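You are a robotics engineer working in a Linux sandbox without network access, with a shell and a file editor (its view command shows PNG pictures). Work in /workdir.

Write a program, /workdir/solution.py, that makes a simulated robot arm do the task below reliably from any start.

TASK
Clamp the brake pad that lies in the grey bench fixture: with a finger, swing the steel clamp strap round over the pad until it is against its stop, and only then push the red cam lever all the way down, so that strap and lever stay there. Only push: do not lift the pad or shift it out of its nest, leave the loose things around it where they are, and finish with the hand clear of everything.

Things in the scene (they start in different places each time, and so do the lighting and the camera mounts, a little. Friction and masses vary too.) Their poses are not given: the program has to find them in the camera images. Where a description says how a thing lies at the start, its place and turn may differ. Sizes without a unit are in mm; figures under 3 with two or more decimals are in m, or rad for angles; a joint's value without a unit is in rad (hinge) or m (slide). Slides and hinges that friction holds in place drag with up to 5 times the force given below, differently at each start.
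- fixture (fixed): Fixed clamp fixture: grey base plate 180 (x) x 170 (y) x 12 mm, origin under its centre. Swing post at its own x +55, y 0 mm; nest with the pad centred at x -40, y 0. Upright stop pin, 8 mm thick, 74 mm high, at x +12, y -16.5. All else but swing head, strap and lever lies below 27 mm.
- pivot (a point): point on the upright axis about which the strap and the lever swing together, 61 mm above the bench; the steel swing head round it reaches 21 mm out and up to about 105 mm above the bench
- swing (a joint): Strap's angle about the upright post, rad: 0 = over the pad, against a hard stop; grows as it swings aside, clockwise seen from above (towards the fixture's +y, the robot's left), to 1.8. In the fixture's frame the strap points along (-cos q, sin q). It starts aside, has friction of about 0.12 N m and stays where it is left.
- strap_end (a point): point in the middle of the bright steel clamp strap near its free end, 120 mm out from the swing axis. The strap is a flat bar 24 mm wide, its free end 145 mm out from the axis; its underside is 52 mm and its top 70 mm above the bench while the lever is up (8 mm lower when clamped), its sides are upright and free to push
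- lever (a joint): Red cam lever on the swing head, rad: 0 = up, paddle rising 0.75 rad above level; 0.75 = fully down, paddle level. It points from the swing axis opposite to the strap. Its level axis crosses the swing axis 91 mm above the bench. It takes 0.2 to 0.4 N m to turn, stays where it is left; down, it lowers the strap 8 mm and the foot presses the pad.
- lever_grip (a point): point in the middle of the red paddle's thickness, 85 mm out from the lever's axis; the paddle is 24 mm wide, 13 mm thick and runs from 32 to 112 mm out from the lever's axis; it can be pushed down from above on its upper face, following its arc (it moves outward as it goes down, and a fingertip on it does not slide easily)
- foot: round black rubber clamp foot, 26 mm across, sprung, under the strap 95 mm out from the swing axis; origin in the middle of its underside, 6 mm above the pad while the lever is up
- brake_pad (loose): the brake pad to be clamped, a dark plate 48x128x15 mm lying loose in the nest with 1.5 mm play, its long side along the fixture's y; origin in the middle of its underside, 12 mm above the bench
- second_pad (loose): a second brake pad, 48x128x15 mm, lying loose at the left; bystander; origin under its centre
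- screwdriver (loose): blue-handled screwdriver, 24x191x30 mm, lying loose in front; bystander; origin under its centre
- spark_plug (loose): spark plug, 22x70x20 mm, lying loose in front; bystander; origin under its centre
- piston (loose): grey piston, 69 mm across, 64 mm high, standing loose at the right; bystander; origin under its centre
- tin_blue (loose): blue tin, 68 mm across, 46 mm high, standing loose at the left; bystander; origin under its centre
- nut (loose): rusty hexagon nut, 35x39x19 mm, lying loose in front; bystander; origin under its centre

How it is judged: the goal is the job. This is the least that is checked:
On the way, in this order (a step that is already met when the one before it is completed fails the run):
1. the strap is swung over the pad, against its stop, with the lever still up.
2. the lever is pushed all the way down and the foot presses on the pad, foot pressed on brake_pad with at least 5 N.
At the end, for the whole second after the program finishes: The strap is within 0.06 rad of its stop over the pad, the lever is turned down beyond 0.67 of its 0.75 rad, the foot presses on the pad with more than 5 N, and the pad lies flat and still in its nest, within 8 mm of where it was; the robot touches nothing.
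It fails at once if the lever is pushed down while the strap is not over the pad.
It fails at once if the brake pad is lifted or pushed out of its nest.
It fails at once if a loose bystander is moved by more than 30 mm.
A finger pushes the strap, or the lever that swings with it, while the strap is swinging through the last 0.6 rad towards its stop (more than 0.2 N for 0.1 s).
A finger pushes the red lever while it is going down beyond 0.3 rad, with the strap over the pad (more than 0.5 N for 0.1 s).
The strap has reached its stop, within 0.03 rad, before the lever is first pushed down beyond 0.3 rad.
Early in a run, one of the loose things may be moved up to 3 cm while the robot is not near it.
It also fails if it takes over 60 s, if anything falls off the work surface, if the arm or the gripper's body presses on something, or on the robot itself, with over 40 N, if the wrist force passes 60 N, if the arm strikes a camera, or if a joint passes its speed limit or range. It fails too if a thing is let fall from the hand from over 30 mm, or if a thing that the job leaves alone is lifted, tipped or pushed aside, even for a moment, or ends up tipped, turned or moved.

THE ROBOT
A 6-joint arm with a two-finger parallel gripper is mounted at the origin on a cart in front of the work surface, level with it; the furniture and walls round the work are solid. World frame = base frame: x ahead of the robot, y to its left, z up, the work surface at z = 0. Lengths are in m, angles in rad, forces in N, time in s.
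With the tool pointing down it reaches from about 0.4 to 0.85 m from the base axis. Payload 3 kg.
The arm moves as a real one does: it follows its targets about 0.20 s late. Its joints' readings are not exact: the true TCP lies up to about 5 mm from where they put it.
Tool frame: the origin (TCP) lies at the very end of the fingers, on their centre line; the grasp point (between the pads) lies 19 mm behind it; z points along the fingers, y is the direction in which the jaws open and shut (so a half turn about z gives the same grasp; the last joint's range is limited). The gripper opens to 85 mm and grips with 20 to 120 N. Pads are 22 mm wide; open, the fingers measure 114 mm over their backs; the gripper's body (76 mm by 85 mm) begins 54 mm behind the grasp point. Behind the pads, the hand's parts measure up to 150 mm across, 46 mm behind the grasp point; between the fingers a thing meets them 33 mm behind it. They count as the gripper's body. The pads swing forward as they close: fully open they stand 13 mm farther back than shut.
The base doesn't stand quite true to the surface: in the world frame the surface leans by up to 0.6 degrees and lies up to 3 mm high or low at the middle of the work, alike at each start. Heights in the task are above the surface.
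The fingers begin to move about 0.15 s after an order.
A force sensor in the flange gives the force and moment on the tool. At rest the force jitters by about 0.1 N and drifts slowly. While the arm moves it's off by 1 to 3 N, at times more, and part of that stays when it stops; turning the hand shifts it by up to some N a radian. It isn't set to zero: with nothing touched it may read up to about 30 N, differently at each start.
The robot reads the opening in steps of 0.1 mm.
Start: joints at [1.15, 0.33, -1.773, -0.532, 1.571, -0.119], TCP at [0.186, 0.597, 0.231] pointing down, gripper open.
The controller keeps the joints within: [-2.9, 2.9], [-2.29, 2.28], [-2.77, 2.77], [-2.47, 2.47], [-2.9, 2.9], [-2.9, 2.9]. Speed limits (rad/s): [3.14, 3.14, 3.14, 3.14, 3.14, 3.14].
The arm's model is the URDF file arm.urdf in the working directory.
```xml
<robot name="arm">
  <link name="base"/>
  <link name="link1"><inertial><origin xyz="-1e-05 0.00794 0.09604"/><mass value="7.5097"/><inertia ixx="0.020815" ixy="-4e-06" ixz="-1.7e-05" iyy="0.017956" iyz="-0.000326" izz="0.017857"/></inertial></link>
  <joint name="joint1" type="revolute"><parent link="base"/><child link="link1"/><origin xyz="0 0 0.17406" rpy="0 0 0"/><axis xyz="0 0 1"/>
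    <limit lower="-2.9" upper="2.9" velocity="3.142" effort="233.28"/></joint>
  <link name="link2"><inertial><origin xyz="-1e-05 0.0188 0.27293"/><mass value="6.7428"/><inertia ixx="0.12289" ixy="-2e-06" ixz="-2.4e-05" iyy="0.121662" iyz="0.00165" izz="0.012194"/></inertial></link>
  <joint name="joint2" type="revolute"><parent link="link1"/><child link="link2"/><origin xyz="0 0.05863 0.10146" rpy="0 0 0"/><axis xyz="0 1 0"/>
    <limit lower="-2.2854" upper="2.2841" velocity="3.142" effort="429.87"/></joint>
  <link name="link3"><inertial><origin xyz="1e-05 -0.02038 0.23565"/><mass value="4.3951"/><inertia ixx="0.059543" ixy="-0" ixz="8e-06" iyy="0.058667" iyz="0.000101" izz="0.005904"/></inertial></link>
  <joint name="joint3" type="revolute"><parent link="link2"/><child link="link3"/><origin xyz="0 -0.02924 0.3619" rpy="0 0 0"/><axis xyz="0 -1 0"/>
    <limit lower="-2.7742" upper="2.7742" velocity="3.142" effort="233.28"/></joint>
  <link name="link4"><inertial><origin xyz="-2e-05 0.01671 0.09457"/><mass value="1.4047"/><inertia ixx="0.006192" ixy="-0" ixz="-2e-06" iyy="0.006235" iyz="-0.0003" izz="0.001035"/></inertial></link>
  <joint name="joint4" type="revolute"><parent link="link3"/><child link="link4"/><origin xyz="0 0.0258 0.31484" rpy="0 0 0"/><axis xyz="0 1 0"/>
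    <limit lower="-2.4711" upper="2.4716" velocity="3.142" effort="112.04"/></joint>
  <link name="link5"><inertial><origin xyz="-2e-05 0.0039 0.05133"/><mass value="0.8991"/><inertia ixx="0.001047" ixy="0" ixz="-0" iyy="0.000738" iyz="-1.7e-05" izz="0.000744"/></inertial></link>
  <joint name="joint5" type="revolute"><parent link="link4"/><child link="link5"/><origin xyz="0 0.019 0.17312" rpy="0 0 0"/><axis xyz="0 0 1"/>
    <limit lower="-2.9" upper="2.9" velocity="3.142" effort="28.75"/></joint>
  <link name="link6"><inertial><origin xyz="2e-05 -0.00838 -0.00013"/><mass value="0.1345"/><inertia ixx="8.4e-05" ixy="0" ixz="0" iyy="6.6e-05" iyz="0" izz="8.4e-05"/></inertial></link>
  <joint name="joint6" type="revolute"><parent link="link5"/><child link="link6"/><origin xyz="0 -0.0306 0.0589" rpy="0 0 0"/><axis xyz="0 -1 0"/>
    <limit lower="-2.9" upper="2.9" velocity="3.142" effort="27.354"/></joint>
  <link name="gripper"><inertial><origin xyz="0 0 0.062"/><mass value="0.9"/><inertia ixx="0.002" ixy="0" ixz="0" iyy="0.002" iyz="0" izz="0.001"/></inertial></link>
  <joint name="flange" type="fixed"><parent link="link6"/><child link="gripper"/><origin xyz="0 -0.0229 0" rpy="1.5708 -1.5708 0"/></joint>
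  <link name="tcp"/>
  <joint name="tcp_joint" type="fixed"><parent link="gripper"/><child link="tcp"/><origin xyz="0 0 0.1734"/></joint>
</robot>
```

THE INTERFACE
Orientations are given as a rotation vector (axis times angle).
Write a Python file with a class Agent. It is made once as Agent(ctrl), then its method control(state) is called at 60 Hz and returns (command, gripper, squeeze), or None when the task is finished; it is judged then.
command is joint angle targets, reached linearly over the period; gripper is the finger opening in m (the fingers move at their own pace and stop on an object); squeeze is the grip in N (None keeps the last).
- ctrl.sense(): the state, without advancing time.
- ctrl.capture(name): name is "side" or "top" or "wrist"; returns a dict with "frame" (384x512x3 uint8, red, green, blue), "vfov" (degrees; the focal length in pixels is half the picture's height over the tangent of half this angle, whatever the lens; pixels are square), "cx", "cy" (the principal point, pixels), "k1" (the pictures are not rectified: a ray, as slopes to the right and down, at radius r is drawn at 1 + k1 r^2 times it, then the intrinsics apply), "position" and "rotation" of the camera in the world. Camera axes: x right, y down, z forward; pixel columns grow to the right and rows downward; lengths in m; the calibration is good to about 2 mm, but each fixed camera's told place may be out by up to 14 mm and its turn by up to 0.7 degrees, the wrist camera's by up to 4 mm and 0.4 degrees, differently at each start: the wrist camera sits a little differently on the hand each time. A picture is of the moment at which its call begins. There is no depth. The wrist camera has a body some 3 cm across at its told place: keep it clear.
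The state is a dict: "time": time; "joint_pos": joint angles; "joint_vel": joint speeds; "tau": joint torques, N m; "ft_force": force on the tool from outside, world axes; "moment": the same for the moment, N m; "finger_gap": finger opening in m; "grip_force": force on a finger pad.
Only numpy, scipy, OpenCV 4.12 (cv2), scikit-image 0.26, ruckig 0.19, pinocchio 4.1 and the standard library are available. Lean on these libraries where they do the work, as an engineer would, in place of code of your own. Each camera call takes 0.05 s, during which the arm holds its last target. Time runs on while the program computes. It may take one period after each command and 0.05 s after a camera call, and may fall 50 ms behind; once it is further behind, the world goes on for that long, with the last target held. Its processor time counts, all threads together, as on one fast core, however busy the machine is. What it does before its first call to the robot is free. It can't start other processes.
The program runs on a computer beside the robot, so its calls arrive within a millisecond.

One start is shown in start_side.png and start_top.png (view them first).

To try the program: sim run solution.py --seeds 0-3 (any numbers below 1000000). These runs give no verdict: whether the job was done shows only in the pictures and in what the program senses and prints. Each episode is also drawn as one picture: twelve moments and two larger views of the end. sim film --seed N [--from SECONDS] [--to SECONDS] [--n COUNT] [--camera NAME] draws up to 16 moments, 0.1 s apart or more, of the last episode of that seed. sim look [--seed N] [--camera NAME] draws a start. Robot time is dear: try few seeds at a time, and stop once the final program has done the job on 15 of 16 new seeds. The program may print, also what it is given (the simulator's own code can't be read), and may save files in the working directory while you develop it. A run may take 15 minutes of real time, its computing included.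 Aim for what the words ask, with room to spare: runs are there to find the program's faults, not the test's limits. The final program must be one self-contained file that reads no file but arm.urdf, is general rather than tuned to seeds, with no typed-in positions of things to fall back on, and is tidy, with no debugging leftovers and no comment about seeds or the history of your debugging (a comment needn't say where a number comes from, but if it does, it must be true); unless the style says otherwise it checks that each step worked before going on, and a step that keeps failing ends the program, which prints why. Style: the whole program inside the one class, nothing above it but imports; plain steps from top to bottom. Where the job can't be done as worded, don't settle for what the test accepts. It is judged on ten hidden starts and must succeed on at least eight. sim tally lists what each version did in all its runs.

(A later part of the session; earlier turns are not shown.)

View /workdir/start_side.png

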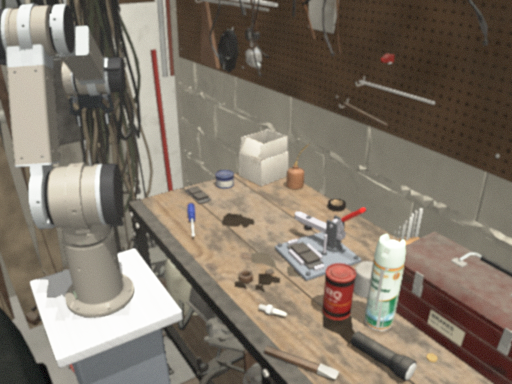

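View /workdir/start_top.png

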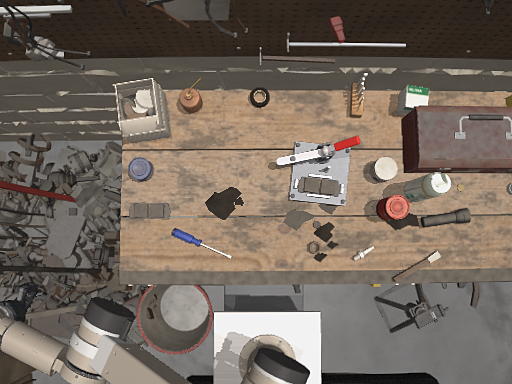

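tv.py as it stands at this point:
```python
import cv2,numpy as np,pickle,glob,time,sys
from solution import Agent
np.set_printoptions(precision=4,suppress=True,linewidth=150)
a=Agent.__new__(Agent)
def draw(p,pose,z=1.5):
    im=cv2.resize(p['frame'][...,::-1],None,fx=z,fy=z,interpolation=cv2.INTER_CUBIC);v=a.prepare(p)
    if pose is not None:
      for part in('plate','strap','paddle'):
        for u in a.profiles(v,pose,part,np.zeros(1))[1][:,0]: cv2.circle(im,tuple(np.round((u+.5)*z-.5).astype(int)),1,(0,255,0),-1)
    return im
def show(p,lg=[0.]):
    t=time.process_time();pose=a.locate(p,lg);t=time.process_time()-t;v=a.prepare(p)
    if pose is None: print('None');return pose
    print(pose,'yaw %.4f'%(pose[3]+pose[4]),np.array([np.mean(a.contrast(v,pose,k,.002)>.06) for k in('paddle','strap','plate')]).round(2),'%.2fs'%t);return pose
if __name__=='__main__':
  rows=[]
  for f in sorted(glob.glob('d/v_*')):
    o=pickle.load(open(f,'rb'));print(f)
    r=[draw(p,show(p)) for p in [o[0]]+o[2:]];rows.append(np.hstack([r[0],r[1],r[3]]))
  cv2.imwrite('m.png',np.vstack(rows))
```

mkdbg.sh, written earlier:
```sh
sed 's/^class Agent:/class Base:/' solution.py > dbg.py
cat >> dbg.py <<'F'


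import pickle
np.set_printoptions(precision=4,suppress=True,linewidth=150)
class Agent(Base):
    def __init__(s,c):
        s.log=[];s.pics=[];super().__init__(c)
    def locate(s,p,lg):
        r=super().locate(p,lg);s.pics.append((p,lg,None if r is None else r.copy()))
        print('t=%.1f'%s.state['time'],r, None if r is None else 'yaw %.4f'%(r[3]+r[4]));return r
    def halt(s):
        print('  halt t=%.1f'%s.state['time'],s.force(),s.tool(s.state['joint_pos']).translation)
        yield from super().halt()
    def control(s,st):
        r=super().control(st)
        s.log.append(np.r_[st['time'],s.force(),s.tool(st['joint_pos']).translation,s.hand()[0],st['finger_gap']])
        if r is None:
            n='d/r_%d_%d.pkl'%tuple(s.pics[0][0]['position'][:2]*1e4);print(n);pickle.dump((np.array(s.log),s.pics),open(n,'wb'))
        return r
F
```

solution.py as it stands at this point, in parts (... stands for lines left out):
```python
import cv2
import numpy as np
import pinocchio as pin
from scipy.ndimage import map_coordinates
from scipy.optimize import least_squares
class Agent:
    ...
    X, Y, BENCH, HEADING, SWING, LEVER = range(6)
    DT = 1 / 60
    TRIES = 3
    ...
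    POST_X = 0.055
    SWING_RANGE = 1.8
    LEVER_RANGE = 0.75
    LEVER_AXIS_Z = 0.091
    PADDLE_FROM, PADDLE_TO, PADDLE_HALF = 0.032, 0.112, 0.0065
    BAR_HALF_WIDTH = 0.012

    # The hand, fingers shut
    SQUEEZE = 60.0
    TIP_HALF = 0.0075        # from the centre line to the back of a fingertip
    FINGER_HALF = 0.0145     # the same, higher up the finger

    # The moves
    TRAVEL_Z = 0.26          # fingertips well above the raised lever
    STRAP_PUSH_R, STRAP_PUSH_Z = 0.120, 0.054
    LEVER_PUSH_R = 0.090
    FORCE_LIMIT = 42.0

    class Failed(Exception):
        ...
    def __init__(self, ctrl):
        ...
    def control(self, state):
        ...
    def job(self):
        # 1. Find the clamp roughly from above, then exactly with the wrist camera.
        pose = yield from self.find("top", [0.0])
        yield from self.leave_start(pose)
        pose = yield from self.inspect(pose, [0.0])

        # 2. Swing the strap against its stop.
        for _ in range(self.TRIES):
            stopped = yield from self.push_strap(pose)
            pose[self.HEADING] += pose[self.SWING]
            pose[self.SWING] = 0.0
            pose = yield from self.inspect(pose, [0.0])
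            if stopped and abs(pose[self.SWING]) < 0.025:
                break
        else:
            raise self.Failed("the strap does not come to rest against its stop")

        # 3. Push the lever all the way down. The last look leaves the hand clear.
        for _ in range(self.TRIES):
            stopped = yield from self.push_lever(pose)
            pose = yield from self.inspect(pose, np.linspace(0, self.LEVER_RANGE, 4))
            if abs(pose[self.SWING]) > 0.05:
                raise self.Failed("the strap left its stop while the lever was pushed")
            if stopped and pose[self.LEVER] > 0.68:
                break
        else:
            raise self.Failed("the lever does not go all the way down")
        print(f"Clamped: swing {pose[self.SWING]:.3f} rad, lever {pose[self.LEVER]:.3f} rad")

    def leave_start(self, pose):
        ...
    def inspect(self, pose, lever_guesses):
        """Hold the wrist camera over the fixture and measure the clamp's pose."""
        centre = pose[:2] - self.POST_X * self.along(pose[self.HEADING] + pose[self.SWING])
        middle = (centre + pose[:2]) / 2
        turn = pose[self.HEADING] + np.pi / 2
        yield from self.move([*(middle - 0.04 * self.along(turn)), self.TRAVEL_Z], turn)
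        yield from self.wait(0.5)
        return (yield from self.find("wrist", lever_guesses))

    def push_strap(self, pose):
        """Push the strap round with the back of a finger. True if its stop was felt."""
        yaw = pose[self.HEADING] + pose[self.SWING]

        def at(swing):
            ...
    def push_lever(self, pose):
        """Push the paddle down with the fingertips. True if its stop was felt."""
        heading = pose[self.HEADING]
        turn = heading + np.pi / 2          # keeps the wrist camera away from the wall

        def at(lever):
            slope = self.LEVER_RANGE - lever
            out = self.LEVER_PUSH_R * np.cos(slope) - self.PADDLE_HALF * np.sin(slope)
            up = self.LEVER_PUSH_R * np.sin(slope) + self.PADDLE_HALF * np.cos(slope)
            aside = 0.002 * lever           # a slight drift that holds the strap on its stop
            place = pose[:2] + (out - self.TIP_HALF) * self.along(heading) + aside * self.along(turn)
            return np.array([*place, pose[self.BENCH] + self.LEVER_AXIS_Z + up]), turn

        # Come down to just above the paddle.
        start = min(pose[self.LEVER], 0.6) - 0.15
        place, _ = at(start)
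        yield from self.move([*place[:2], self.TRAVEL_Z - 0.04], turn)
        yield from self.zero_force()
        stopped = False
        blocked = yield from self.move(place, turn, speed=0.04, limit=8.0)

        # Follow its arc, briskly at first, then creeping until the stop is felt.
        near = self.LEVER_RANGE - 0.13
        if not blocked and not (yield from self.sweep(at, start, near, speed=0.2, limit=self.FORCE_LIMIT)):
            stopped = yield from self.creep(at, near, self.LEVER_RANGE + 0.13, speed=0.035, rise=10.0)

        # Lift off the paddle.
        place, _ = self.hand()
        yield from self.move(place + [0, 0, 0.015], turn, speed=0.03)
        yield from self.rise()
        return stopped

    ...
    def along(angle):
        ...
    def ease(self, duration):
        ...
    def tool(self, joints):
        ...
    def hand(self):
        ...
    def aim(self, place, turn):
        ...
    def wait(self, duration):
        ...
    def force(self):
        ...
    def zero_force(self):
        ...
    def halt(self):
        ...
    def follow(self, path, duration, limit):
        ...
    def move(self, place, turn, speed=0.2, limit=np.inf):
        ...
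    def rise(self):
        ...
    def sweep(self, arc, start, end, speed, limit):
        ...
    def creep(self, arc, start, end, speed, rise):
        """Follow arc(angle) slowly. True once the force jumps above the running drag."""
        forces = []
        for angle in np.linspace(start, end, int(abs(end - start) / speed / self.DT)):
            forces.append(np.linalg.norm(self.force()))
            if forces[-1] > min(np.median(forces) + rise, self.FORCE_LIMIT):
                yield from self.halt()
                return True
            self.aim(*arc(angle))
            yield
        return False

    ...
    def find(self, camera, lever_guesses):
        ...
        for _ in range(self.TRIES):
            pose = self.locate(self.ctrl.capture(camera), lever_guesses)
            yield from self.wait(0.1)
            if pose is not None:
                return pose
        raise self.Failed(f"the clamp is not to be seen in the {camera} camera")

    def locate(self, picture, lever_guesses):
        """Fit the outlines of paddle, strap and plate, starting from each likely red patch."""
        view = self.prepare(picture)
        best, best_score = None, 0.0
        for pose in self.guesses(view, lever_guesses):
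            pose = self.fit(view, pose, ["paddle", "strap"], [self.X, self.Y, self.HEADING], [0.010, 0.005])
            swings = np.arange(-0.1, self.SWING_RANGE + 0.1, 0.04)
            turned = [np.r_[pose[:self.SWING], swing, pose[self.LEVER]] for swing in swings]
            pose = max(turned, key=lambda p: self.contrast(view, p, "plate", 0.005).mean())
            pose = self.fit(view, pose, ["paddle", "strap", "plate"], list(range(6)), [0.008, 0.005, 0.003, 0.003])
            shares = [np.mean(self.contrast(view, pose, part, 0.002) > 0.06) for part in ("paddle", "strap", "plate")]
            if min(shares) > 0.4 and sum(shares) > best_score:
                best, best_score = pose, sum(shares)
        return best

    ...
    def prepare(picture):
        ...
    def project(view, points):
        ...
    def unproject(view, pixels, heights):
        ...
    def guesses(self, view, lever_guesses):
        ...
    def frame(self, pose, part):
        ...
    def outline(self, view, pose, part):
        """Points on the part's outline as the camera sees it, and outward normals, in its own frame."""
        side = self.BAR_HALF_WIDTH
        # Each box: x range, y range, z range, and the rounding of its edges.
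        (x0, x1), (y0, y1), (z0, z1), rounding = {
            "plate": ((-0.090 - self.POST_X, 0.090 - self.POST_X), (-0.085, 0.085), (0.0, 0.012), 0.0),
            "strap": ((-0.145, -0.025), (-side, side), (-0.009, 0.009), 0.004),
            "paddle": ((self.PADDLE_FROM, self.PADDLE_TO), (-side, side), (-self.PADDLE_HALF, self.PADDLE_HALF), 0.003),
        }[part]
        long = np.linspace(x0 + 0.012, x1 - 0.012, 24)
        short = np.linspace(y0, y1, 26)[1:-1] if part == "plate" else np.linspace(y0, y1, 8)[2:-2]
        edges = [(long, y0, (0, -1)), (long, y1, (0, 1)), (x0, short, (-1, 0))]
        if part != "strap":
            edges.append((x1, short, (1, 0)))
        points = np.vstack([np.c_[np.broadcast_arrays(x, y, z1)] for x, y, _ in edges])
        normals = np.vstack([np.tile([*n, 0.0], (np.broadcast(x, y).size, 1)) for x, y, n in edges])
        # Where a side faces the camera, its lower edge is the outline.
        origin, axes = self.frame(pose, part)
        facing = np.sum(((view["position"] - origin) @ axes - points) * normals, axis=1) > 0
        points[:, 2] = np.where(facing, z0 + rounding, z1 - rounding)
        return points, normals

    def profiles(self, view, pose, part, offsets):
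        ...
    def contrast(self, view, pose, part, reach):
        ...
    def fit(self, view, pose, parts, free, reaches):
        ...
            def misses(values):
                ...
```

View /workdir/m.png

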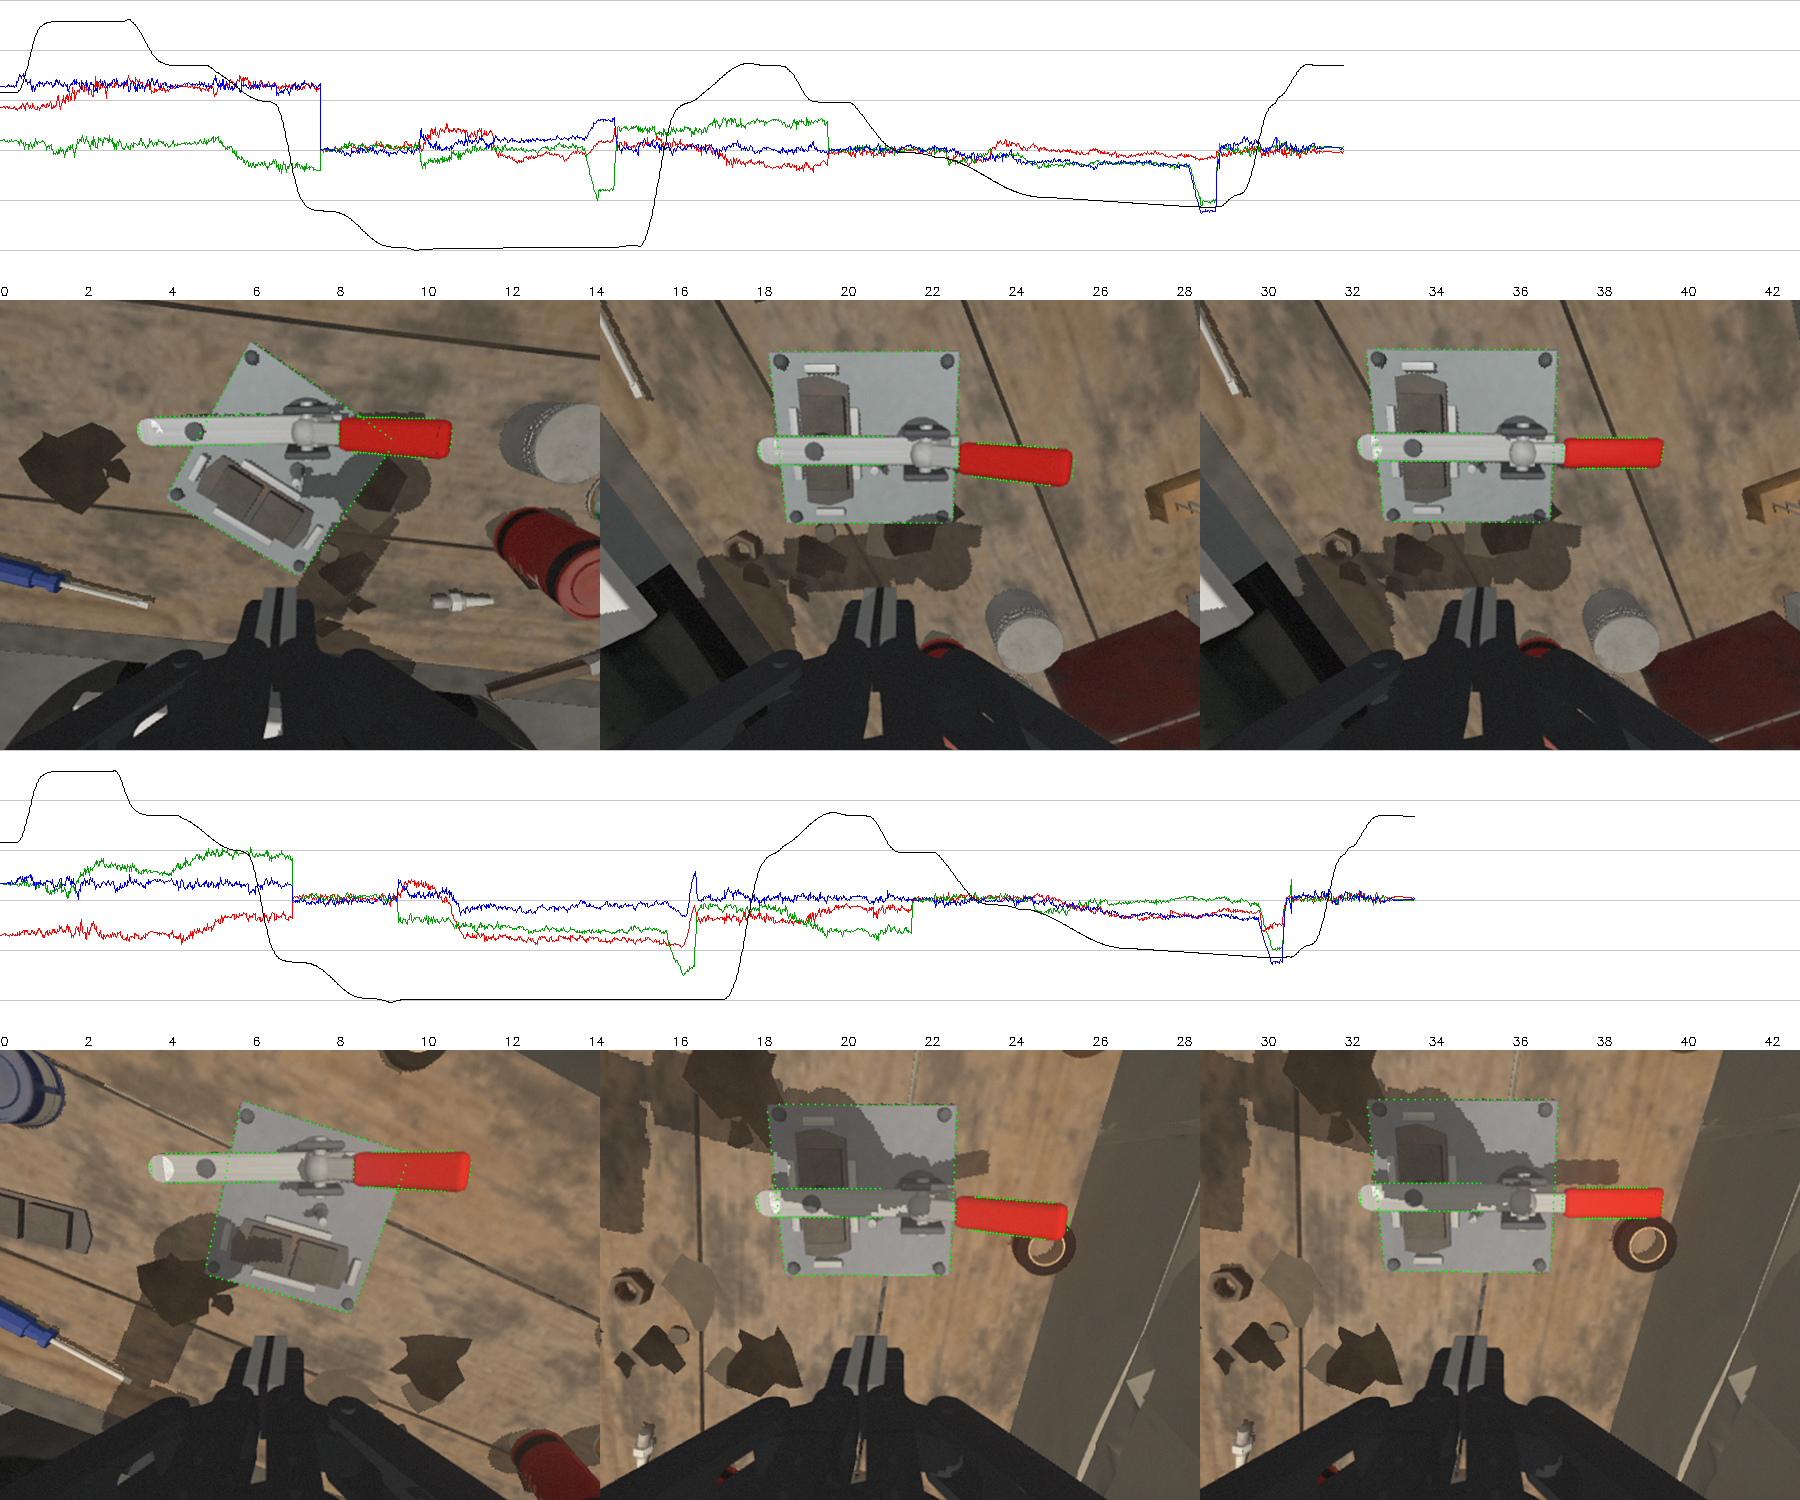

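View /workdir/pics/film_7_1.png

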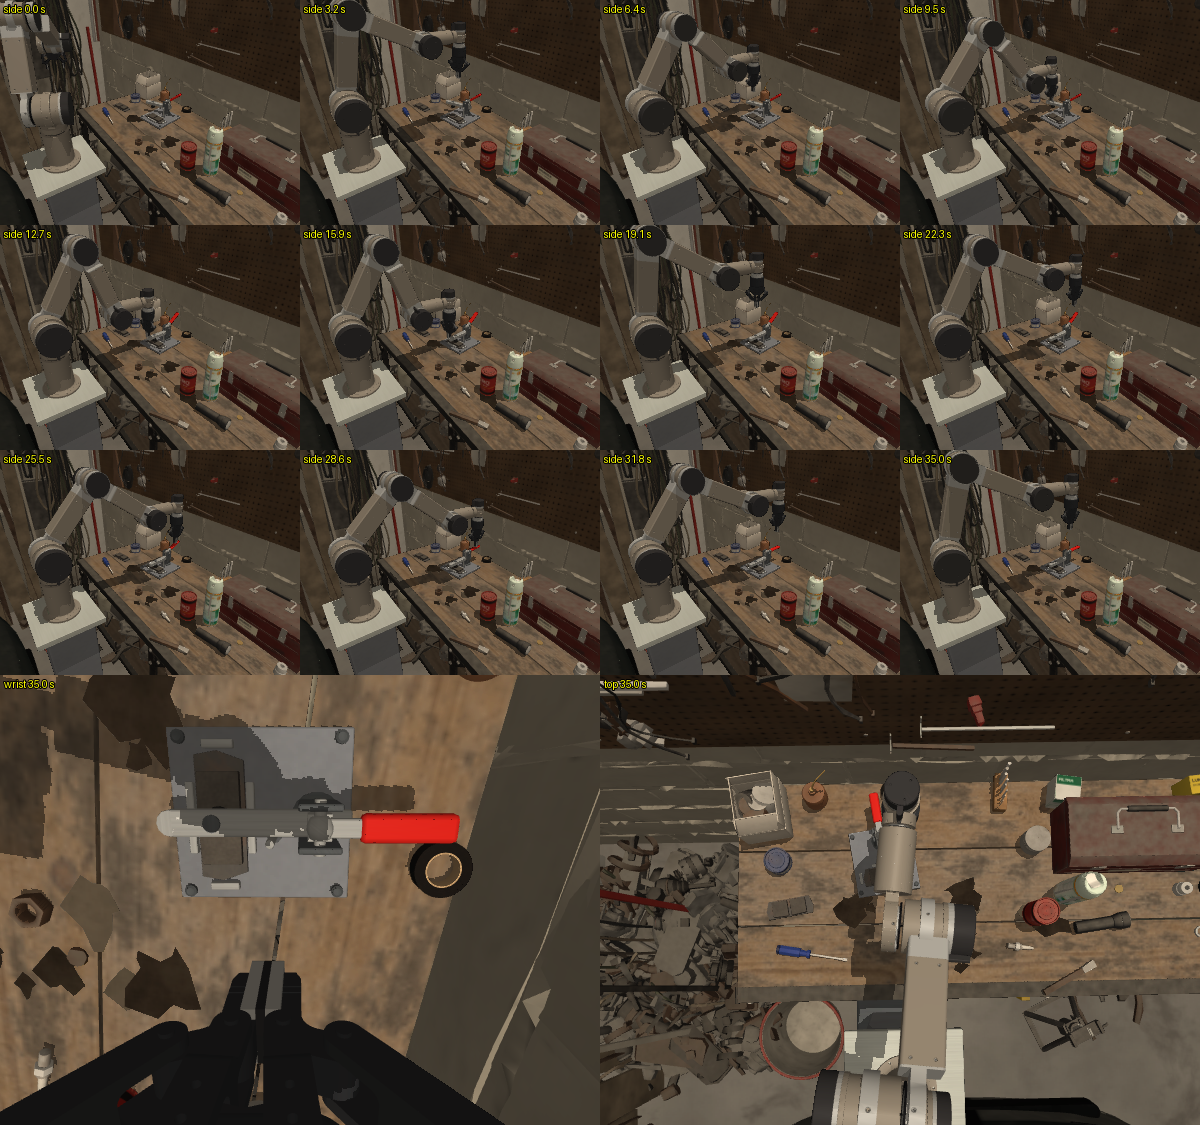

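```bash
cd /workdir; python - <<'E'
s=open('solution.py').read()
s=s.replace("""    FINGER_HALF = 0.0145     # the same, higher up the finger
""","")
s=s.replace("""            forces.append(np.linalg.norm(self.force()))
            if forces[-1] > min(np.median(forces) + rise, self.FORCE_LIMIT):
""","""            forces.append(self.force())
            jump = np.linalg.norm(forces[-1] - np.median(forces[-90:], axis=0))
            if jump > rise or np.linalg.norm(forces[-1]) > self.FORCE_LIMIT:
""")
s=s.replace("""        # Where a side faces the camera, its lower edge is the outline.
""","""        # Where a side faces the camera its lower edge is the outline, unless the lever's shank hides it.
""")
s=s.replace("""        points[:, 2] = np.where(facing""","""        if part == "paddle":
            facing &= normals[:, 0] >= 0
        points[:, 2] = np.where(facing""")
s=s.replace("""            shares = [np.mean(self.contrast(view, pose, part, 0.002) > 0.06) for part in ("paddle", "strap", "plate")]
            if min(shares) > 0.4 and sum(shares) > best_score:
                best, best_score = pose, sum(shares)
""","""            # Shadows can hide the strap's edges, so only paddle and plate have to show.
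            paddle, strap, plate = (np.mean(self.contrast(view, pose, part, 0.002) > 0.06) for part in parts)
            if paddle > 0.7 and plate > 0.55 and paddle + strap + plate > best_score:
                best, best_score = pose, paddle + strap + plate
""")
s=s.replace("""["paddle", "strap", "plate"], list(range(6))""","parts, list(range(6))")
s=s.replace("""        best, best_score = None, 0.0
""","""        parts = ["paddle", "strap", "plate"]
        best, best_score = None, 0.0
""")
open('solution.py','w').write(s)
E
cat > tv2.py <<'E'
from tv import *
for f in sorted(glob.glob('d/r_*')):
    print(f)
    for p,lg,_ in pickle.load(open(f,'rb'))[1]: show(p,lg)
E
export OMP_NUM_THREADS=1; python tv2.py; python tv.py
mkdir -p L; for s in $(seq 100 159); do f=$(sim look --seed $s --camera top | sed 's/picture: //'); mv $f L/$s.png; done
cat > t3.py <<'E'
from tv import *
p0=pickle.load(open('d/p0.pkl','rb'))['top'];sift=cv2.SIFT_create()
M=np.zeros((384,512),np.uint8);M[85:285,115:]=255
k0,d0=sift.detectAndCompute(cv2.cvtColor(p0['frame'],cv2.COLOR_RGB2GRAY),M)
for f in sorted(glob.glob('L/*')):
    im=cv2.imread(f);k,d=sift.detectAndCompute(cv2.cvtColor(im,cv2.COLOR_BGR2GRAY),None)
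    m=[x for x,y in cv2.BFMatcher().knnMatch(d0,d,2) if x.distance<.75*y.distance]
    H,_=cv2.findHomography(np.float32([k[x.trainIdx].pt for x in m]),np.float32([k0[x.queryIdx].pt for x in m]),cv2.RANSAC,2)
    print(f,end=' ');show(dict(p0,frame=cv2.warpPerspective(im,H,(512,384),flags=cv2.INTER_CUBIC)[...,::-1]))
E
python t3.py
```

```text
d/r_3618_326.pkl
[ 0.6523  0.0701 -0.0024 -1.1344  1.2833  0.0761] yaw 0.1488 [1.   1.   0.86] 0.12s
[ 0.6606  0.055   0.0031 -1.1215  1.2756  0.079 ] yaw 0.1540 [1.   0.94 0.91] 0.13s
[ 0.6609  0.0508  0.0031  0.1555 -0.0011  0.1362] yaw 0.1545 [1.   0.69 0.95] 0.12s
[0.6611 0.0509 0.0039 0.1549 0.0001 0.7702] yaw 0.1550 [1.   0.73 0.93] 0.47s
d/r_3719_404.pkl
[ 0.554  -0.1085  0.0076 -1.4534  0.9863  0.0396] yaw -0.4671 [1.   0.92 0.91] 0.10s
[ 0.548  -0.1087  0.0044 -1.436   0.9781  0.0541] yaw -0.4579 [1.   0.94 0.86] 0.12s
[ 0.5494 -0.1104  0.0045 -0.4509 -0.0042  0.1182] yaw -0.4551 [1.   0.77 0.91] 0.13s
[ 0.5497 -0.1104  0.0052 -0.4515 -0.0033  0.7748] yaw -0.4549 [1.   0.77 0.93] 0.44s
d/v_560_-163.pkl
[ 0.554  -0.1085  0.0076 -1.4534  0.9863  0.0396] yaw -0.4671 [1.   0.92 0.91] 0.12s
[ 0.5479 -0.1084  0.0042 -1.4377  0.9804  0.0586] yaw -0.4573 [1.   1.   0.85] 0.12s
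[ 0.5481 -0.1084  0.004  -1.4396  0.984   0.07  ] yaw -0.4556 [1.   1.   0.82] 0.12s
[ 0.5493 -0.1062  0.0035 -1.4424  0.9857  0.094 ] yaw -0.4567 [0.93 0.96 0.85] 0.12s
d/v_566_-5.pkl
[ 0.532   0.039   0.0047 -0.9266  0.9652  0.0591] yaw 0.0386 [1.   1.   0.91] 0.13s
[ 0.5478  0.0374  0.0015 -0.9226  0.9548  0.0449] yaw 0.0322 [1.   0.98 0.85] 0.14s
None
[ 0.5475  0.0424  0.0027 -0.9245  0.9548  0.0964] yaw 0.0303 [0.95 1.   0.88] 0.12s
d/v_674_18.pkl
[ 0.6523  0.0701 -0.0024 -1.1344  1.2833  0.0761] yaw 0.1488 [1.   1.   0.86] 0.11s
[ 0.6618  0.0561  0.0031 -1.1224  1.2767  0.0673] yaw 0.1543 [1.   1.   0.89] 0.12s
[ 0.6645  0.0574  0.004  -1.1863  1.3522  0.0657] yaw 0.1660 [0.77 0.08 0.64] 0.13s
None
d/v_689_-116.pkl
[ 0.6725 -0.0629  0.0071 -1.2718  1.3176  0.0445] yaw 0.0458 [1.   0.81 0.86] 0.22s
[ 0.6598 -0.067   0.0029 -1.2596  1.308   0.0382] yaw 0.0484 [1.   0.83 0.91] 0.12s
[ 0.6599 -0.0668  0.0026 -1.2617  1.3103  0.0467] yaw 0.0487 [1.   1.   0.88] 0.25s
[ 0.6602 -0.063   0.0033 -1.2599  1.3089  0.1053] yaw 0.0490 [0.93 0.9  0.85] 0.12s
L/100.png [ 0.5452  0.0548  0.0116 -1.3034  1.0708  0.0259] yaw -0.2326 [1.   0.9  0.84] 0.10s
L/101.png [ 0.6012 -0.1887  0.0086 -1.6037  1.4736  0.0517] yaw -0.1301 [1.   0.92 0.81] 0.10s
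L/102.png [ 0.5867 -0.1533  0.003  -2.1453  1.5011 -0.0016] yaw -0.6442 [1.   1.   0.77] 0.11s
L/103.png [ 0.574   0.0196  0.0157 -0.8462  1.0603 -0.0341] yaw 0.2141 [1.   1.   0.89] 0.22s
L/104.png [ 0.541  -0.0739  0.0141 -1.6186  1.1372 -0.0444] yaw -0.4814 [1.   0.92 0.9 ] 0.10s
L/105.png [ 0.6076 -0.0554  0.0086 -1.3497  1.2721  0.0184] yaw -0.0776 [1.   0.79 0.86] 0.12s
L/106.png [ 0.6589 -0.0885  0.0152 -1.2146  1.0277 -0.061 ] yaw -0.1868 [1.   0.85 0.89] 0.22s
L/107.png [ 0.6304 -0.1436  0.0125 -1.1261  0.9974 -0.0976] yaw -0.1287 [1.   1.   0.92] 0.11s
L/108.png [ 0.5166 -0.1004  0.0152 -1.2643  1.1222 -0.0663] yaw -0.1422 [1.   1.   0.88] 0.24s
L/109.png [ 0.5756  0.0833  0.0088 -1.3083  1.207  -0.0028] yaw -0.1013 [1.   1.   0.86] 0.11s
L/110.png [ 0.5696  0.0163  0.0129 -0.4836  0.9476  0.0364] yaw 0.4640 [1.   1.   0.74] 0.10s
L/111.png [ 0.6322 -0.1821  0.0051 -1.1272  1.3576 -0.0555] yaw 0.2304 [1.   0.98 0.88] 0.21s
L/112.png [ 0.6524 -0.0334  0.0066 -1.1945  1.1414 -0.0645] yaw -0.0530 [1.   1.   0.89] 0.22s
L/113.png [ 0.563  -0.1083  0.0034 -1.5176  1.3863  0.0386] yaw -0.1313 [1.   0.87 0.84] 0.10s
L/114.png [ 0.5053 -0.1187  0.0126 -1.291   1.3299 -0.0517] yaw 0.0389 [1.   1.   0.86] 0.20s
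L/115.png [ 0.6433 -0.1094  0.0102 -0.8613  0.9968 -0.0265] yaw 0.1354 [1.   0.87 0.92] 0.11s
L/116.png [ 0.5968  0.0161  0.0055 -1.3016  1.3681 -0.0156] yaw 0.0665 [1.   1.   0.77] 0.10s
L/117.png [ 0.5177 -0.0285  0.0086 -1.0713  1.3507 -0.0886] yaw 0.2794 [1.   1.   0.86] 0.11s
L/118.png [ 0.6278 -0.018   0.0027 -1.727   1.1583  0.0627] yaw -0.5686 [1.   0.83 0.86] 0.11s
L/119.png [ 0.5722 -0.0202  0.0104 -1.7328  1.2729 -0.0027] yaw -0.4599 [1.   1.   0.86] 0.12s
L/120.png [ 0.5319 -0.2112  0.0104 -1.2509  1.305   0.0011] yaw 0.0541 [1.   0.87 0.88] 0.12s
L/121.png [ 0.6061 -0.0109  0.0072 -1.0316  1.2067 -0.0238] yaw 0.1751 [1.   0.94 0.84] 0.10s
L/122.png [ 0.6766 -0.0113  0.0076 -1.2558  1.1205 -0.0194] yaw -0.1354 [1.   0.85 0.88] 0.10s
L/123.png [ 0.5752 -0.2576  0.0163 -1.624   1.0465  0.014 ] yaw -0.5775 [1.   0.92 0.89] 0.21s
L/124.png [ 0.6416  0.1111  0.0125 -0.8384  1.3748 -0.0371] yaw 0.5364 [1.   0.85 0.83] 0.11s
L/125.png [ 0.5649  0.0276  0.0028 -1.6183  1.3347  0.0005] yaw -0.2835 [1.   1.   0.73] 0.11s
L/126.png [ 0.6225 -0.0125  0.0066 -0.9207  0.9269  0.0167] yaw 0.0062 [1.   1.   0.91] 0.23s
L/127.png [ 0.6428 -0.0816  0.0089 -0.8508  1.2379 -0.0126] yaw 0.3871 [1.   1.   0.88] 0.12s
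L/128.png [ 0.645  -0.0001  0.0081 -0.7521  0.9101  0.0281] yaw 0.1580 [1.   0.81 0.9 ] 0.11s
L/129.png [ 0.5949 -0.0899  0.0112 -0.9816  1.056  -0.0347] yaw 0.0744 [1.   0.94 0.91] 0.10s
L/130.png [ 0.5064 -0.1884  0.0119 -1.1796  1.0526 -0.0254] yaw -0.1271 [1.   1.   0.89] 0.11s
L/131.png [ 0.5416  0.0231  0.017  -1.1395  1.2977  0.0132] yaw 0.1583 [1.  1.  0.8] 0.10s
L/132.png [ 0.5583  0.0178  0.0102 -0.7589  1.17    0.0035] yaw 0.4111 [1.   1.   0.79] 0.23s
L/133.png [ 0.5459 -0.1225  0.0121 -1.2976  0.9354  0.0222] yaw -0.3623 [1.   0.98 0.86] 0.12s
L/134.png [ 0.5317  0.004   0.013  -0.7031  0.9593 -0.0449] yaw 0.2562 [1.   1.   0.75] 0.22s
L/135.png [ 0.6079 -0.0195  0.0123 -0.6128  1.4011 -0.0315] yaw 0.7883 [1.   1.   0.83] 0.19s
L/136.png [ 0.5294 -0.0552  0.0102 -1.0374  1.2277 -0.029 ] yaw 0.1902 [1.   1.   0.85] 0.11s
L/137.png [ 0.6216  0.0159  0.0091 -0.5374  1.1579  0.0683] yaw 0.6204 [1.   1.   0.91] 0.11s
L/138.png [ 0.5549  0.0991  0.0091 -0.5262  1.2213  0.0468] yaw 0.6951 [1.   0.98 0.85] 0.10s
L/139.png [ 0.6444 -0.1451  0.001  -1.909   1.3204 -0.0351] yaw -0.5886 [1.   0.9  0.85] 0.22s
L/140.png [ 0.5712 -0.1209  0.0038 -1.7716  1.4986  0.0041] yaw -0.2731 [1.   0.85 0.82] 0.10s
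L/141.png [ 0.5247 -0.0134  0.0118 -1.6719  1.4679  0.002 ] yaw -0.2039 [1.   0.94 0.85] 0.23s
L/142.png [ 0.5745 -0.2067  0.0049 -1.5595  1.4021 -0.037 ] yaw -0.1574 [1.   1.   0.78] 0.10s
L/143.png [ 0.6514 -0.0071  0.0015 -1.4286  1.1197 -0.0111] yaw -0.3089 [1.   0.94 0.86] 0.10s
L/144.png [ 0.5337 -0.198   0.0031 -1.657   1.4706 -0.019 ] yaw -0.1864 [1.  1.  0.8] 0.10s
L/145.png [ 0.5739 -0.2102  0.0091 -1.4925  1.1945 -0.0012] yaw -0.2980 [1.   1.   0.82] 0.09s
L/146.png [ 0.5604 -0.1406  0.0065 -1.4536  1.3658  0.0031] yaw -0.0879 [1.   0.77 0.85] 0.10s
L/147.png [ 0.6767 -0.0855  0.0059 -1.1612  1.0683 -0.0268] yaw -0.0929 [1.   0.94 0.89] 0.12s
L/148.png [ 0.5288 -0.0811  0.0178 -1.2491  1.4333 -0.0937] yaw 0.1842 [1.   1.   0.84] 0.10s
L/149.png [ 0.6367 -0.185   0.0094 -0.8961  1.0809 -0.0436] yaw 0.1848 [1.   0.94 0.89] 0.12s
L/150.png [ 0.5931 -0.0773  0.0097 -1.2492  0.9548 -0.0011] yaw -0.2944 [1.   1.   0.91] 0.21s
L/151.png [ 0.5894  0.02    0.0054 -1.4206  1.3842  0.0201] yaw -0.0364 [1.   0.77 0.67] 0.11s
L/152.png [ 0.5191 -0.1378  0.0054 -1.7901  1.3996 -0.014 ] yaw -0.3905 [1.   0.98 0.78] 0.24s
L/153.png [ 0.5908 -0.0807  0.017  -0.9688  1.0956 -0.0665] yaw 0.1268 [1.   1.   0.84] 0.11s
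L/154.png [ 0.6674 -0.1547  0.0074 -1.3029  0.9795  0.0162] yaw -0.3235 [1.   1.   0.89] 0.19s
L/155.png [ 0.5732  0.0503  0.0083 -1.298   1.1029 -0.0596] yaw -0.1951 [1.  1.  0.9] 0.10s
L/156.png [ 0.5885 -0.2336  0.0105 -1.7321  1.0179 -0.0158] yaw -0.7141 [1.   0.85 0.9 ] 0.21s
L/157.png [ 0.5795  0.0246  0.0115 -1.4007  1.47   -0.0001] yaw 0.0693 [1.   1.   0.84] 0.11s
L/158.png [ 0.5404  0.0175  0.0082 -1.6437  1.503   0.0291] yaw -0.1407 [1.   0.98 0.86] 0.10s
L/159.png [ 0.5285 -0.0657  0.0125 -1.1353  1.224  -0.0223] yaw 0.0887 [1.  1.  0.8] 0.10s
```

```bash
cd /workdir; cat > t4.py <<'E'
from tv import *
ims=[]
for f in sorted(glob.glob('d/r_*')):
    L,P=pickle.load(open(f,'rb'))
    row=[]
    for p,lg,r in P[1:]:
        r0=r.copy(); r0[5]=0 if r[5]<.4 else .75
        v=a.prepare(p);c=a.profiles(v,r0,'paddle',np.zeros(1))[1][:,0].mean(0)
        row.append(draw(p,r0,4)[int(c[1]*4)-140:int(c[1]*4)+140,int(c[0]*4)-380:int(c[0]*4)+240])
    ims.append(np.hstack(row))
    r=P[2][2];m=(L[:,0]>P and 0) if 0 else None
    t0=21 if '3719' in f else 23
    for x in L[(L[:,0]>t0)&(L[:,0]<t0+2.6)][::8]:
        d=x[4:6]-r[:2];o=np.hypot(*d)+.0075;u=x[6]-r[2]-.091
        print('%.2f'%x[0],x[1:4].round(1),'lever eq %.3f'%(.75-(np.arctan2(u,o)-np.arcsin(.0065/np.hypot(u,o)))))
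cv2.imwrite('m.png',np.vstack(ims))
E
sed -i 's/;m=(L.*//' t4.py; python t4.py
```

View /workdir/m.png

```text
23.01 [ 0.9  0.2 -0.6] lever eq -0.126
23.14 [ 0.4  0.5 -0.1] lever eq -0.083
23.27 [ 0.4  0.  -0.5] lever eq -0.050
23.41 [ 0.1  0.4 -0.1] lever eq -0.028
23.54 [ 1.   0.4 -0.3] lever eq -0.018
23.68 [ 0.6  0.2 -0.3] lever eq -0.015
23.81 [ 0.3  0.6 -0.3] lever eq -0.013
23.94 [0.5 1.2 0.3] lever eq -0.008
24.07 [-0.  -0.1  0.3] lever eq 0.000
24.21 [ 0.4  0.2 -0.2] lever eq 0.015
24.34 [-0.   0.1 -0.2] lever eq 0.032
24.48 [0.1 0.1 0.6] lever eq 0.052
24.61 [ 0.5 -0.7 -1.1] lever eq 0.078
24.74 [ 0.7 -2.3 -0.4] lever eq 0.110
24.88 [ 0.1 -2.6 -0.8] lever eq 0.146
25.01 [ 0.  -1.7 -0.6] lever eq 0.186
25.14 [-0.  -2.  -1.4] lever eq 0.229
25.27 [-0.3 -2.  -1.3] lever eq 0.274
25.41 [-1.5 -2.4 -1.2] lever eq 0.319
25.54 [-1.6 -1.7 -0.6] lever eq 0.364
21.01 [-0.2 -0.4  0.3] lever eq -0.124
21.14 [-0.1  0.  -0.1] lever eq -0.085
21.27 [ 0.1 -0.   0.1] lever eq -0.056
21.41 [ 0.2 -0.2 -0.5] lever eq -0.040
21.54 [-0.1 -0.1  0.4] lever eq -0.034
21.68 [-0.2  0.2  1.1] lever eq -0.032
21.81 [0.2 0.2 0.6] lever eq -0.029
21.94 [-0.1  0.  -0.2] lever eq -0.024
22.07 [-0.5 -0.  -0.1] lever eq -0.015
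22.21 [-0.3  0.3  0.6] lever eq -0.000
22.34 [-0.1  0.2  0.4] lever eq 0.019
22.48 [-0.3  0.3  0.3] lever eq 0.042
22.61 [-2.2 -3.  -0.3] lever eq 0.071
22.74 [-1.5 -2.1 -0.4] lever eq 0.104
22.88 [-0.8 -2.7 -0.8] lever eq 0.142
23.01 [-2.5 -2.4 -1.7] lever eq 0.182
23.14 [-1.9 -1.2 -0.6] lever eq 0.226
23.27 [-2.2 -1.6 -0.8] lever eq 0.271
23.41 [-2.3 -0.9 -1.6] lever eq 0.317
23.54 [-2.1 -0.3 -1.8] lever eq 0.362
```

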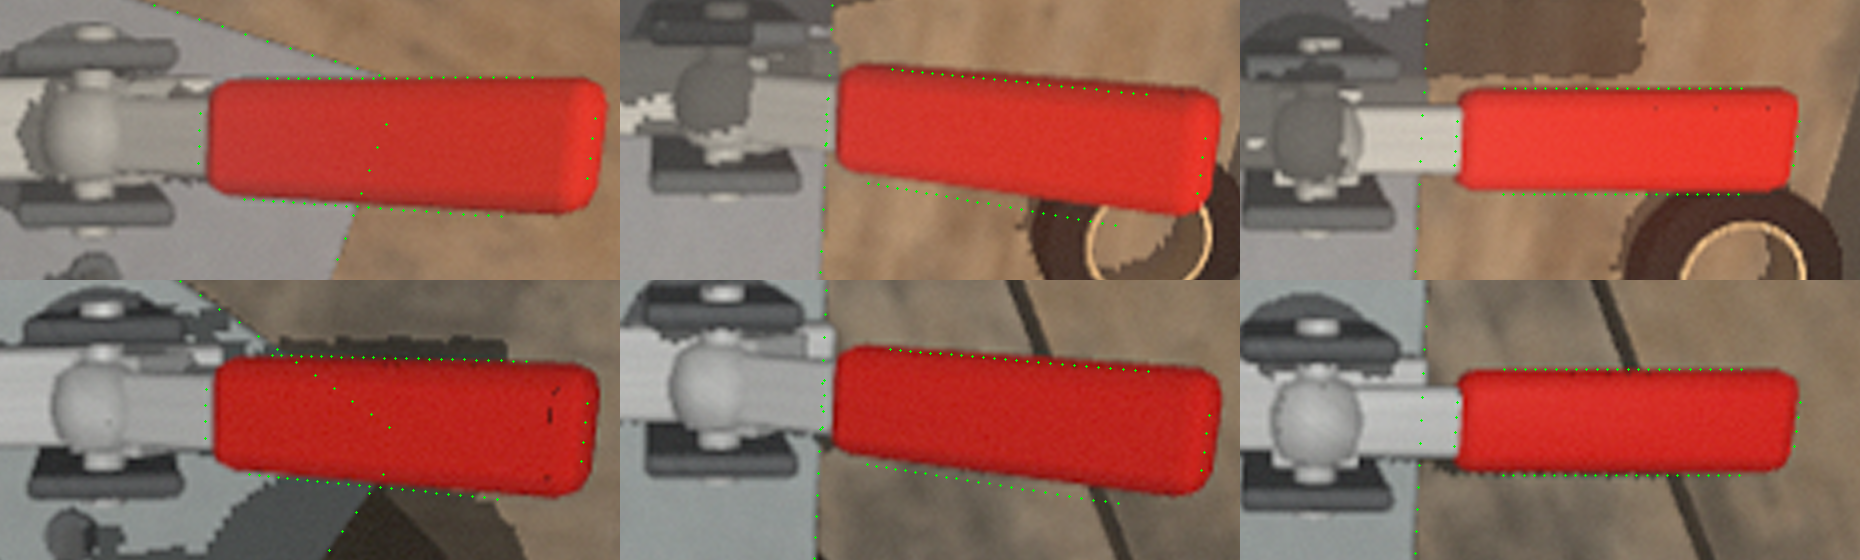

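```bash
cd /workdir; sh mkdbg.sh; cp dbg.py probe.py; cat >> probe.py <<'E'
    def job(self):
        pose = yield from self.find("top", [0.0])
        yield from self.leave_start(pose)
        pose = yield from self.inspect(pose, [0.0])
        p0,turn=self.hand();h=pose[3]
        for lat,al in ((-.04,-.014),(-.085,-.014),(0,-.014),(-.04,.03)):
            yield from self.move([*(pose[:2]+lat*self.along(h+np.pi/2)+al*self.along(h)),.26],h+np.pi/2)
            yield from self.wait(.5)
            yield from self.find("wrist",[0.])
        yield from self.move(p0,turn)
        yield from self.wait(.5)
        yield from self.find("wrist",[0.])
E
sed -i "s#d/r_#d/s_#" probe.py; sim run probe.py --seeds 0
```

```text
seed 0: ran (11.52 s, 0.06 s of it while the program computed)
  peaks (forces smoothed over 0.04 s; joint_speed as a share of its limit): {'wrist_N': 1.47, 'joint_speed': 0.43}
  printed:
    t=0.0 [ 0.554  -0.1085  0.0076 -1.4534  0.9863  0.0396] yaw -0.4671
    t=4.3 [ 0.548  -0.1087  0.0044 -1.4361  0.9781  0.0554] yaw -0.4580
    t=5.3 [ 0.548  -0.1089  0.0045 -1.435   0.9759  0.0476] yaw -0.4591
    t=6.4 [ 0.548  -0.1086  0.0042 -1.4379  0.9811  0.0743] yaw -0.4568
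    t=7.7 [ 0.5479 -0.1087  0.0047 -1.4293  0.971   0.047 ] yaw -0.4583
    t=8.9 [ 0.5477 -0.1088  0.0046 -1.4343  0.9773  0.0517] yaw -0.4570
    t=10.1 [ 0.548  -0.1087  0.0044 -1.4361  0.9782  0.0549] yaw -0.4579
    d/s_3719_404.pkl
seed 0 drawn, picture: /workdir/pics/film_8_0.png
1 run
```

```bash
cd /workdir; python - <<'E'
s=open('solution.py').read()
s=s.replace('''        pose = yield from self.find("top", [0.0])
''','''        for _ in range(self.TRIES):
            pose = self.locate(self.ctrl.capture("top"), [0.0])
            yield from self.wait(0.1)
            if pose is not None:
                break
        else:
            raise self.Failed("the clamp is not to be seen in the top camera")
''')
s=s.replace('''        turn = pose[self.HEADING] + np.pi / 2
        yield from self.move([*(middle - 0.04 * self.along(turn)), self.TRAVEL_Z], turn)
        yield from self.wait(0.5)
        return (yield from self.find("wrist", lever_guesses))
''','''        turn = pose[self.HEADING] + np.pi / 2
        for back, higher in ((0.04, 0.0), (0.07, 0.04), (0.02, 0.08)):
            yield from self.move([*(middle - back * self.along(turn)), self.TRAVEL_Z + higher], turn)
            yield from self.wait(0.5)
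            seen = self.locate(self.ctrl.capture("wrist"), lever_guesses)
            yield from self.wait(0.1)
            if seen is not None:
                return seen
        raise self.Failed("the clamp is not to be seen in the wrist camera")
''')
i=s.index("    def find(");j=s.index("    def locate(")
s=s[:i]+s[j:]
s=s.replace('''            # Shadows can hide the strap's edges, so only paddle and plate have to show.
''','''            # The share of each outline that shows; shadows can hide much of the strap's.
''')
s=s.replace("if paddle > 0.7 and plate > 0.55 and","if paddle > 0.8 and strap > 0.25 and plate > 0.55 and")
s=s.replace("min(pose[self.LEVER], 0.6) - 0.15","min(pose[self.LEVER], 0.7) - 0.25")
s=s.replace('''likely red patch."""''','''likely red patch.

        Returns the pose that fits best, or None if none fits.
        """''')
open('solution.py','w').write(s)
E
sh mkdbg.sh; cp dbg.py probe.py; cat >> probe.py <<'E'
    def inspect(s,pose,lg):
        r=yield from super().inspect(pose,lg)
        p=s.ctrl.capture('side');v=s.prepare(p);q=r.copy()
        q=s.fit(v,q,['paddle','plate','strap'],[0,1],[.03,.02,.012,.008]);q=s.fit(v,q,['paddle','plate','strap'],[0,1,5],[.008,.006,.006])
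        print('   side',q);s.side=getattr(s,'side',[])+[(p,q)];pickle.dump(s.side,open('d/side_%d.pkl'%(p['position'][0]*1e4),'wb'))
        yield from s.wait(.1)
        return r
E
sim run probe.py --seeds 123; sim run probe.py --seeds 102;  sim run probe.py --seeds 124; sim run probe.py --seeds 147
```

```text
seed 123: ran (35.13 s, 1.1 s of it while the program computed)
  peaks (forces smoothed over 0.04 s; joint_speed as a share of its limit): {'wrist_N': 15.79, 'joint_speed': 0.61}
  printed:
    t=0.0 [ 0.5825 -0.2447  0.0086 -1.6059  1.0412  0.0869] yaw -0.5647
    t=4.3 [ 0.5734 -0.2585  0.0053 -1.5983  1.026   0.0556] yaw -0.5723
       side [ 0.5961 -0.2477  0.0053 -1.5983  1.026   0.1374]
      halt t=14.9 [-15.1347  -6.7566   2.7923] [ 0.4874 -0.1724  0.0593]
    t=19.0 [ 0.5738 -0.258   0.0059 -0.5633 -0.0014  0.0862] yaw -0.5648
       side [ 0.5856 -0.2623  0.0059 -0.5633 -0.0014  0.0752]
      halt t=29.9 [ -1.9184  -9.0134 -10.9337] [ 0.6444 -0.301   0.105 ]
    t=32.9 [ 0.5739 -0.2581  0.0067 -0.5643 -0.0012  0.7761] yaw -0.5655
       side [ 0.5927 -0.2505  0.0067 -0.5643 -0.0012  0.8491]
    Clamped: swing -0.001 rad, lever 0.776 rad
    d/r_3476_349.pkl
seed 123 drawn, picture: /workdir/pics/film_9_123.png
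1 run
seed 102: ran (34.88 s, 0.34 s of it while the program computed)
  peaks (forces smoothed over 0.04 s; joint_speed as a share of its limit): {'wrist_N': 17.14, 'joint_speed': 0.6}
  printed:
    t=0.0 [ 0.5966 -0.1445  0.0068 -2.1291  1.4972  0.0148] yaw -0.6319
    t=4.0 [ 0.5838 -0.1532 -0.0008 -2.1179  1.4886  0.0077] yaw -0.6293
       side [ 0.5723 -0.1779 -0.0008 -2.1179  1.4886 -0.0375]
      halt t=16.5 [10.5448 -0.8714  3.5009] [ 0.5005 -0.0599  0.0529]
    t=20.6 [ 0.5848 -0.1516 -0.0007 -0.6226 -0.0044  0.0112] yaw -0.6270
       side [ 0.5752 -0.173  -0.0007 -0.6226 -0.0044  0.0124]
      halt t=30.0 [ -2.6621  -9.325  -11.0349] [ 0.6522 -0.1982  0.1041]
    t=33.0 [ 0.5848 -0.1519  0.0004 -0.6249 -0.0035  0.775 ] yaw -0.6285
       side [ 0.5749 -0.1735  0.0004 -0.6249 -0.0035  0.7986]
    Clamped: swing -0.004 rad, lever 0.775 rad
    d/r_3750_232.pkl
seed 102 drawn, picture: /workdir/pics/film_10_102.png
1 run
seed 124: ran (34.98 s, 0.53 s of it while the program computed)
  peaks (forces smoothed over 0.04 s; joint_speed as a share of its limit): {'wrist_N': 16.15, 'joint_speed': 0.62}
  printed:
    t=0.0 [ 0.6572  0.1078  0.0005 -0.8374  1.373   0.0011] yaw 0.5356
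    t=3.8 [ 0.6348  0.1115  0.0008 -0.816   1.3703  0.0107] yaw 0.5543
       side [ 0.6219  0.1116  0.0008 -0.816   1.3703 -0.0302]
      halt t=15.7 [ 12.7733 -26.0663  -1.4218] [0.5176 0.0708 0.0537]
    t=19.8 [ 0.6365  0.1117  0.0009  0.5585 -0.005   0.0952] yaw 0.5536
       side [ 0.6169  0.108   0.0009  0.5585 -0.005   0.1412]
      halt t=30.1 [ -0.2664  -9.068  -11.1432] [0.7056 0.1564 0.102 ]
    t=33.1 [ 0.6366  0.1119  0.0018  0.5601 -0.0062  0.7676] yaw 0.5538
       side [ 0.6154  0.1061  0.0018  0.5601 -0.0062  0.8216]
    Clamped: swing -0.006 rad, lever 0.768 rad
    d/r_3617_53.pkl
seed 124 drawn, picture: /workdir/pics/film_11_124.png
1 run
seed 147: ran (33.77 s, 0.45 s of it while the program computed)
  peaks (forces smoothed over 0.04 s; joint_speed as a share of its limit): {'wrist_N': 15.39, 'joint_speed': 0.62}
  printed:
    t=0.0 [ 0.667  -0.089   0.007  -1.1492  1.0686 -0.0345] yaw -0.0806
    t=4.0 [ 0.6723 -0.0848  0.0002 -1.1399  1.0622 -0.0202] yaw -0.0778
       side [ 0.6855 -0.0537  0.0002 -1.1399  1.0622  0.0194]
      halt t=15.2 [ -7.9976 -12.9135  -1.0515] [ 0.5542 -0.0481  0.0521]
    t=19.4 [ 0.673  -0.0844 -0.     -0.0738 -0.0012  0.0461] yaw -0.0751
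       side [ 0.6873 -0.0549 -0.     -0.0738 -0.0012 -0.0548]
      halt t=28.9 [  1.4564  -8.2106 -10.7088] [ 0.755  -0.0892  0.1041]
    t=31.8 [ 0.6732 -0.0845  0.001  -0.0741 -0.0023  0.7765] yaw -0.0764
       side [ 0.6875 -0.0424  0.001  -0.0741 -0.0023  0.8029]
    Clamped: swing -0.002 rad, lever 0.777 rad
    d/r_3532_424.pkl
seed 147 drawn, picture: /workdir/pics/film_12_147.png
1 run
```

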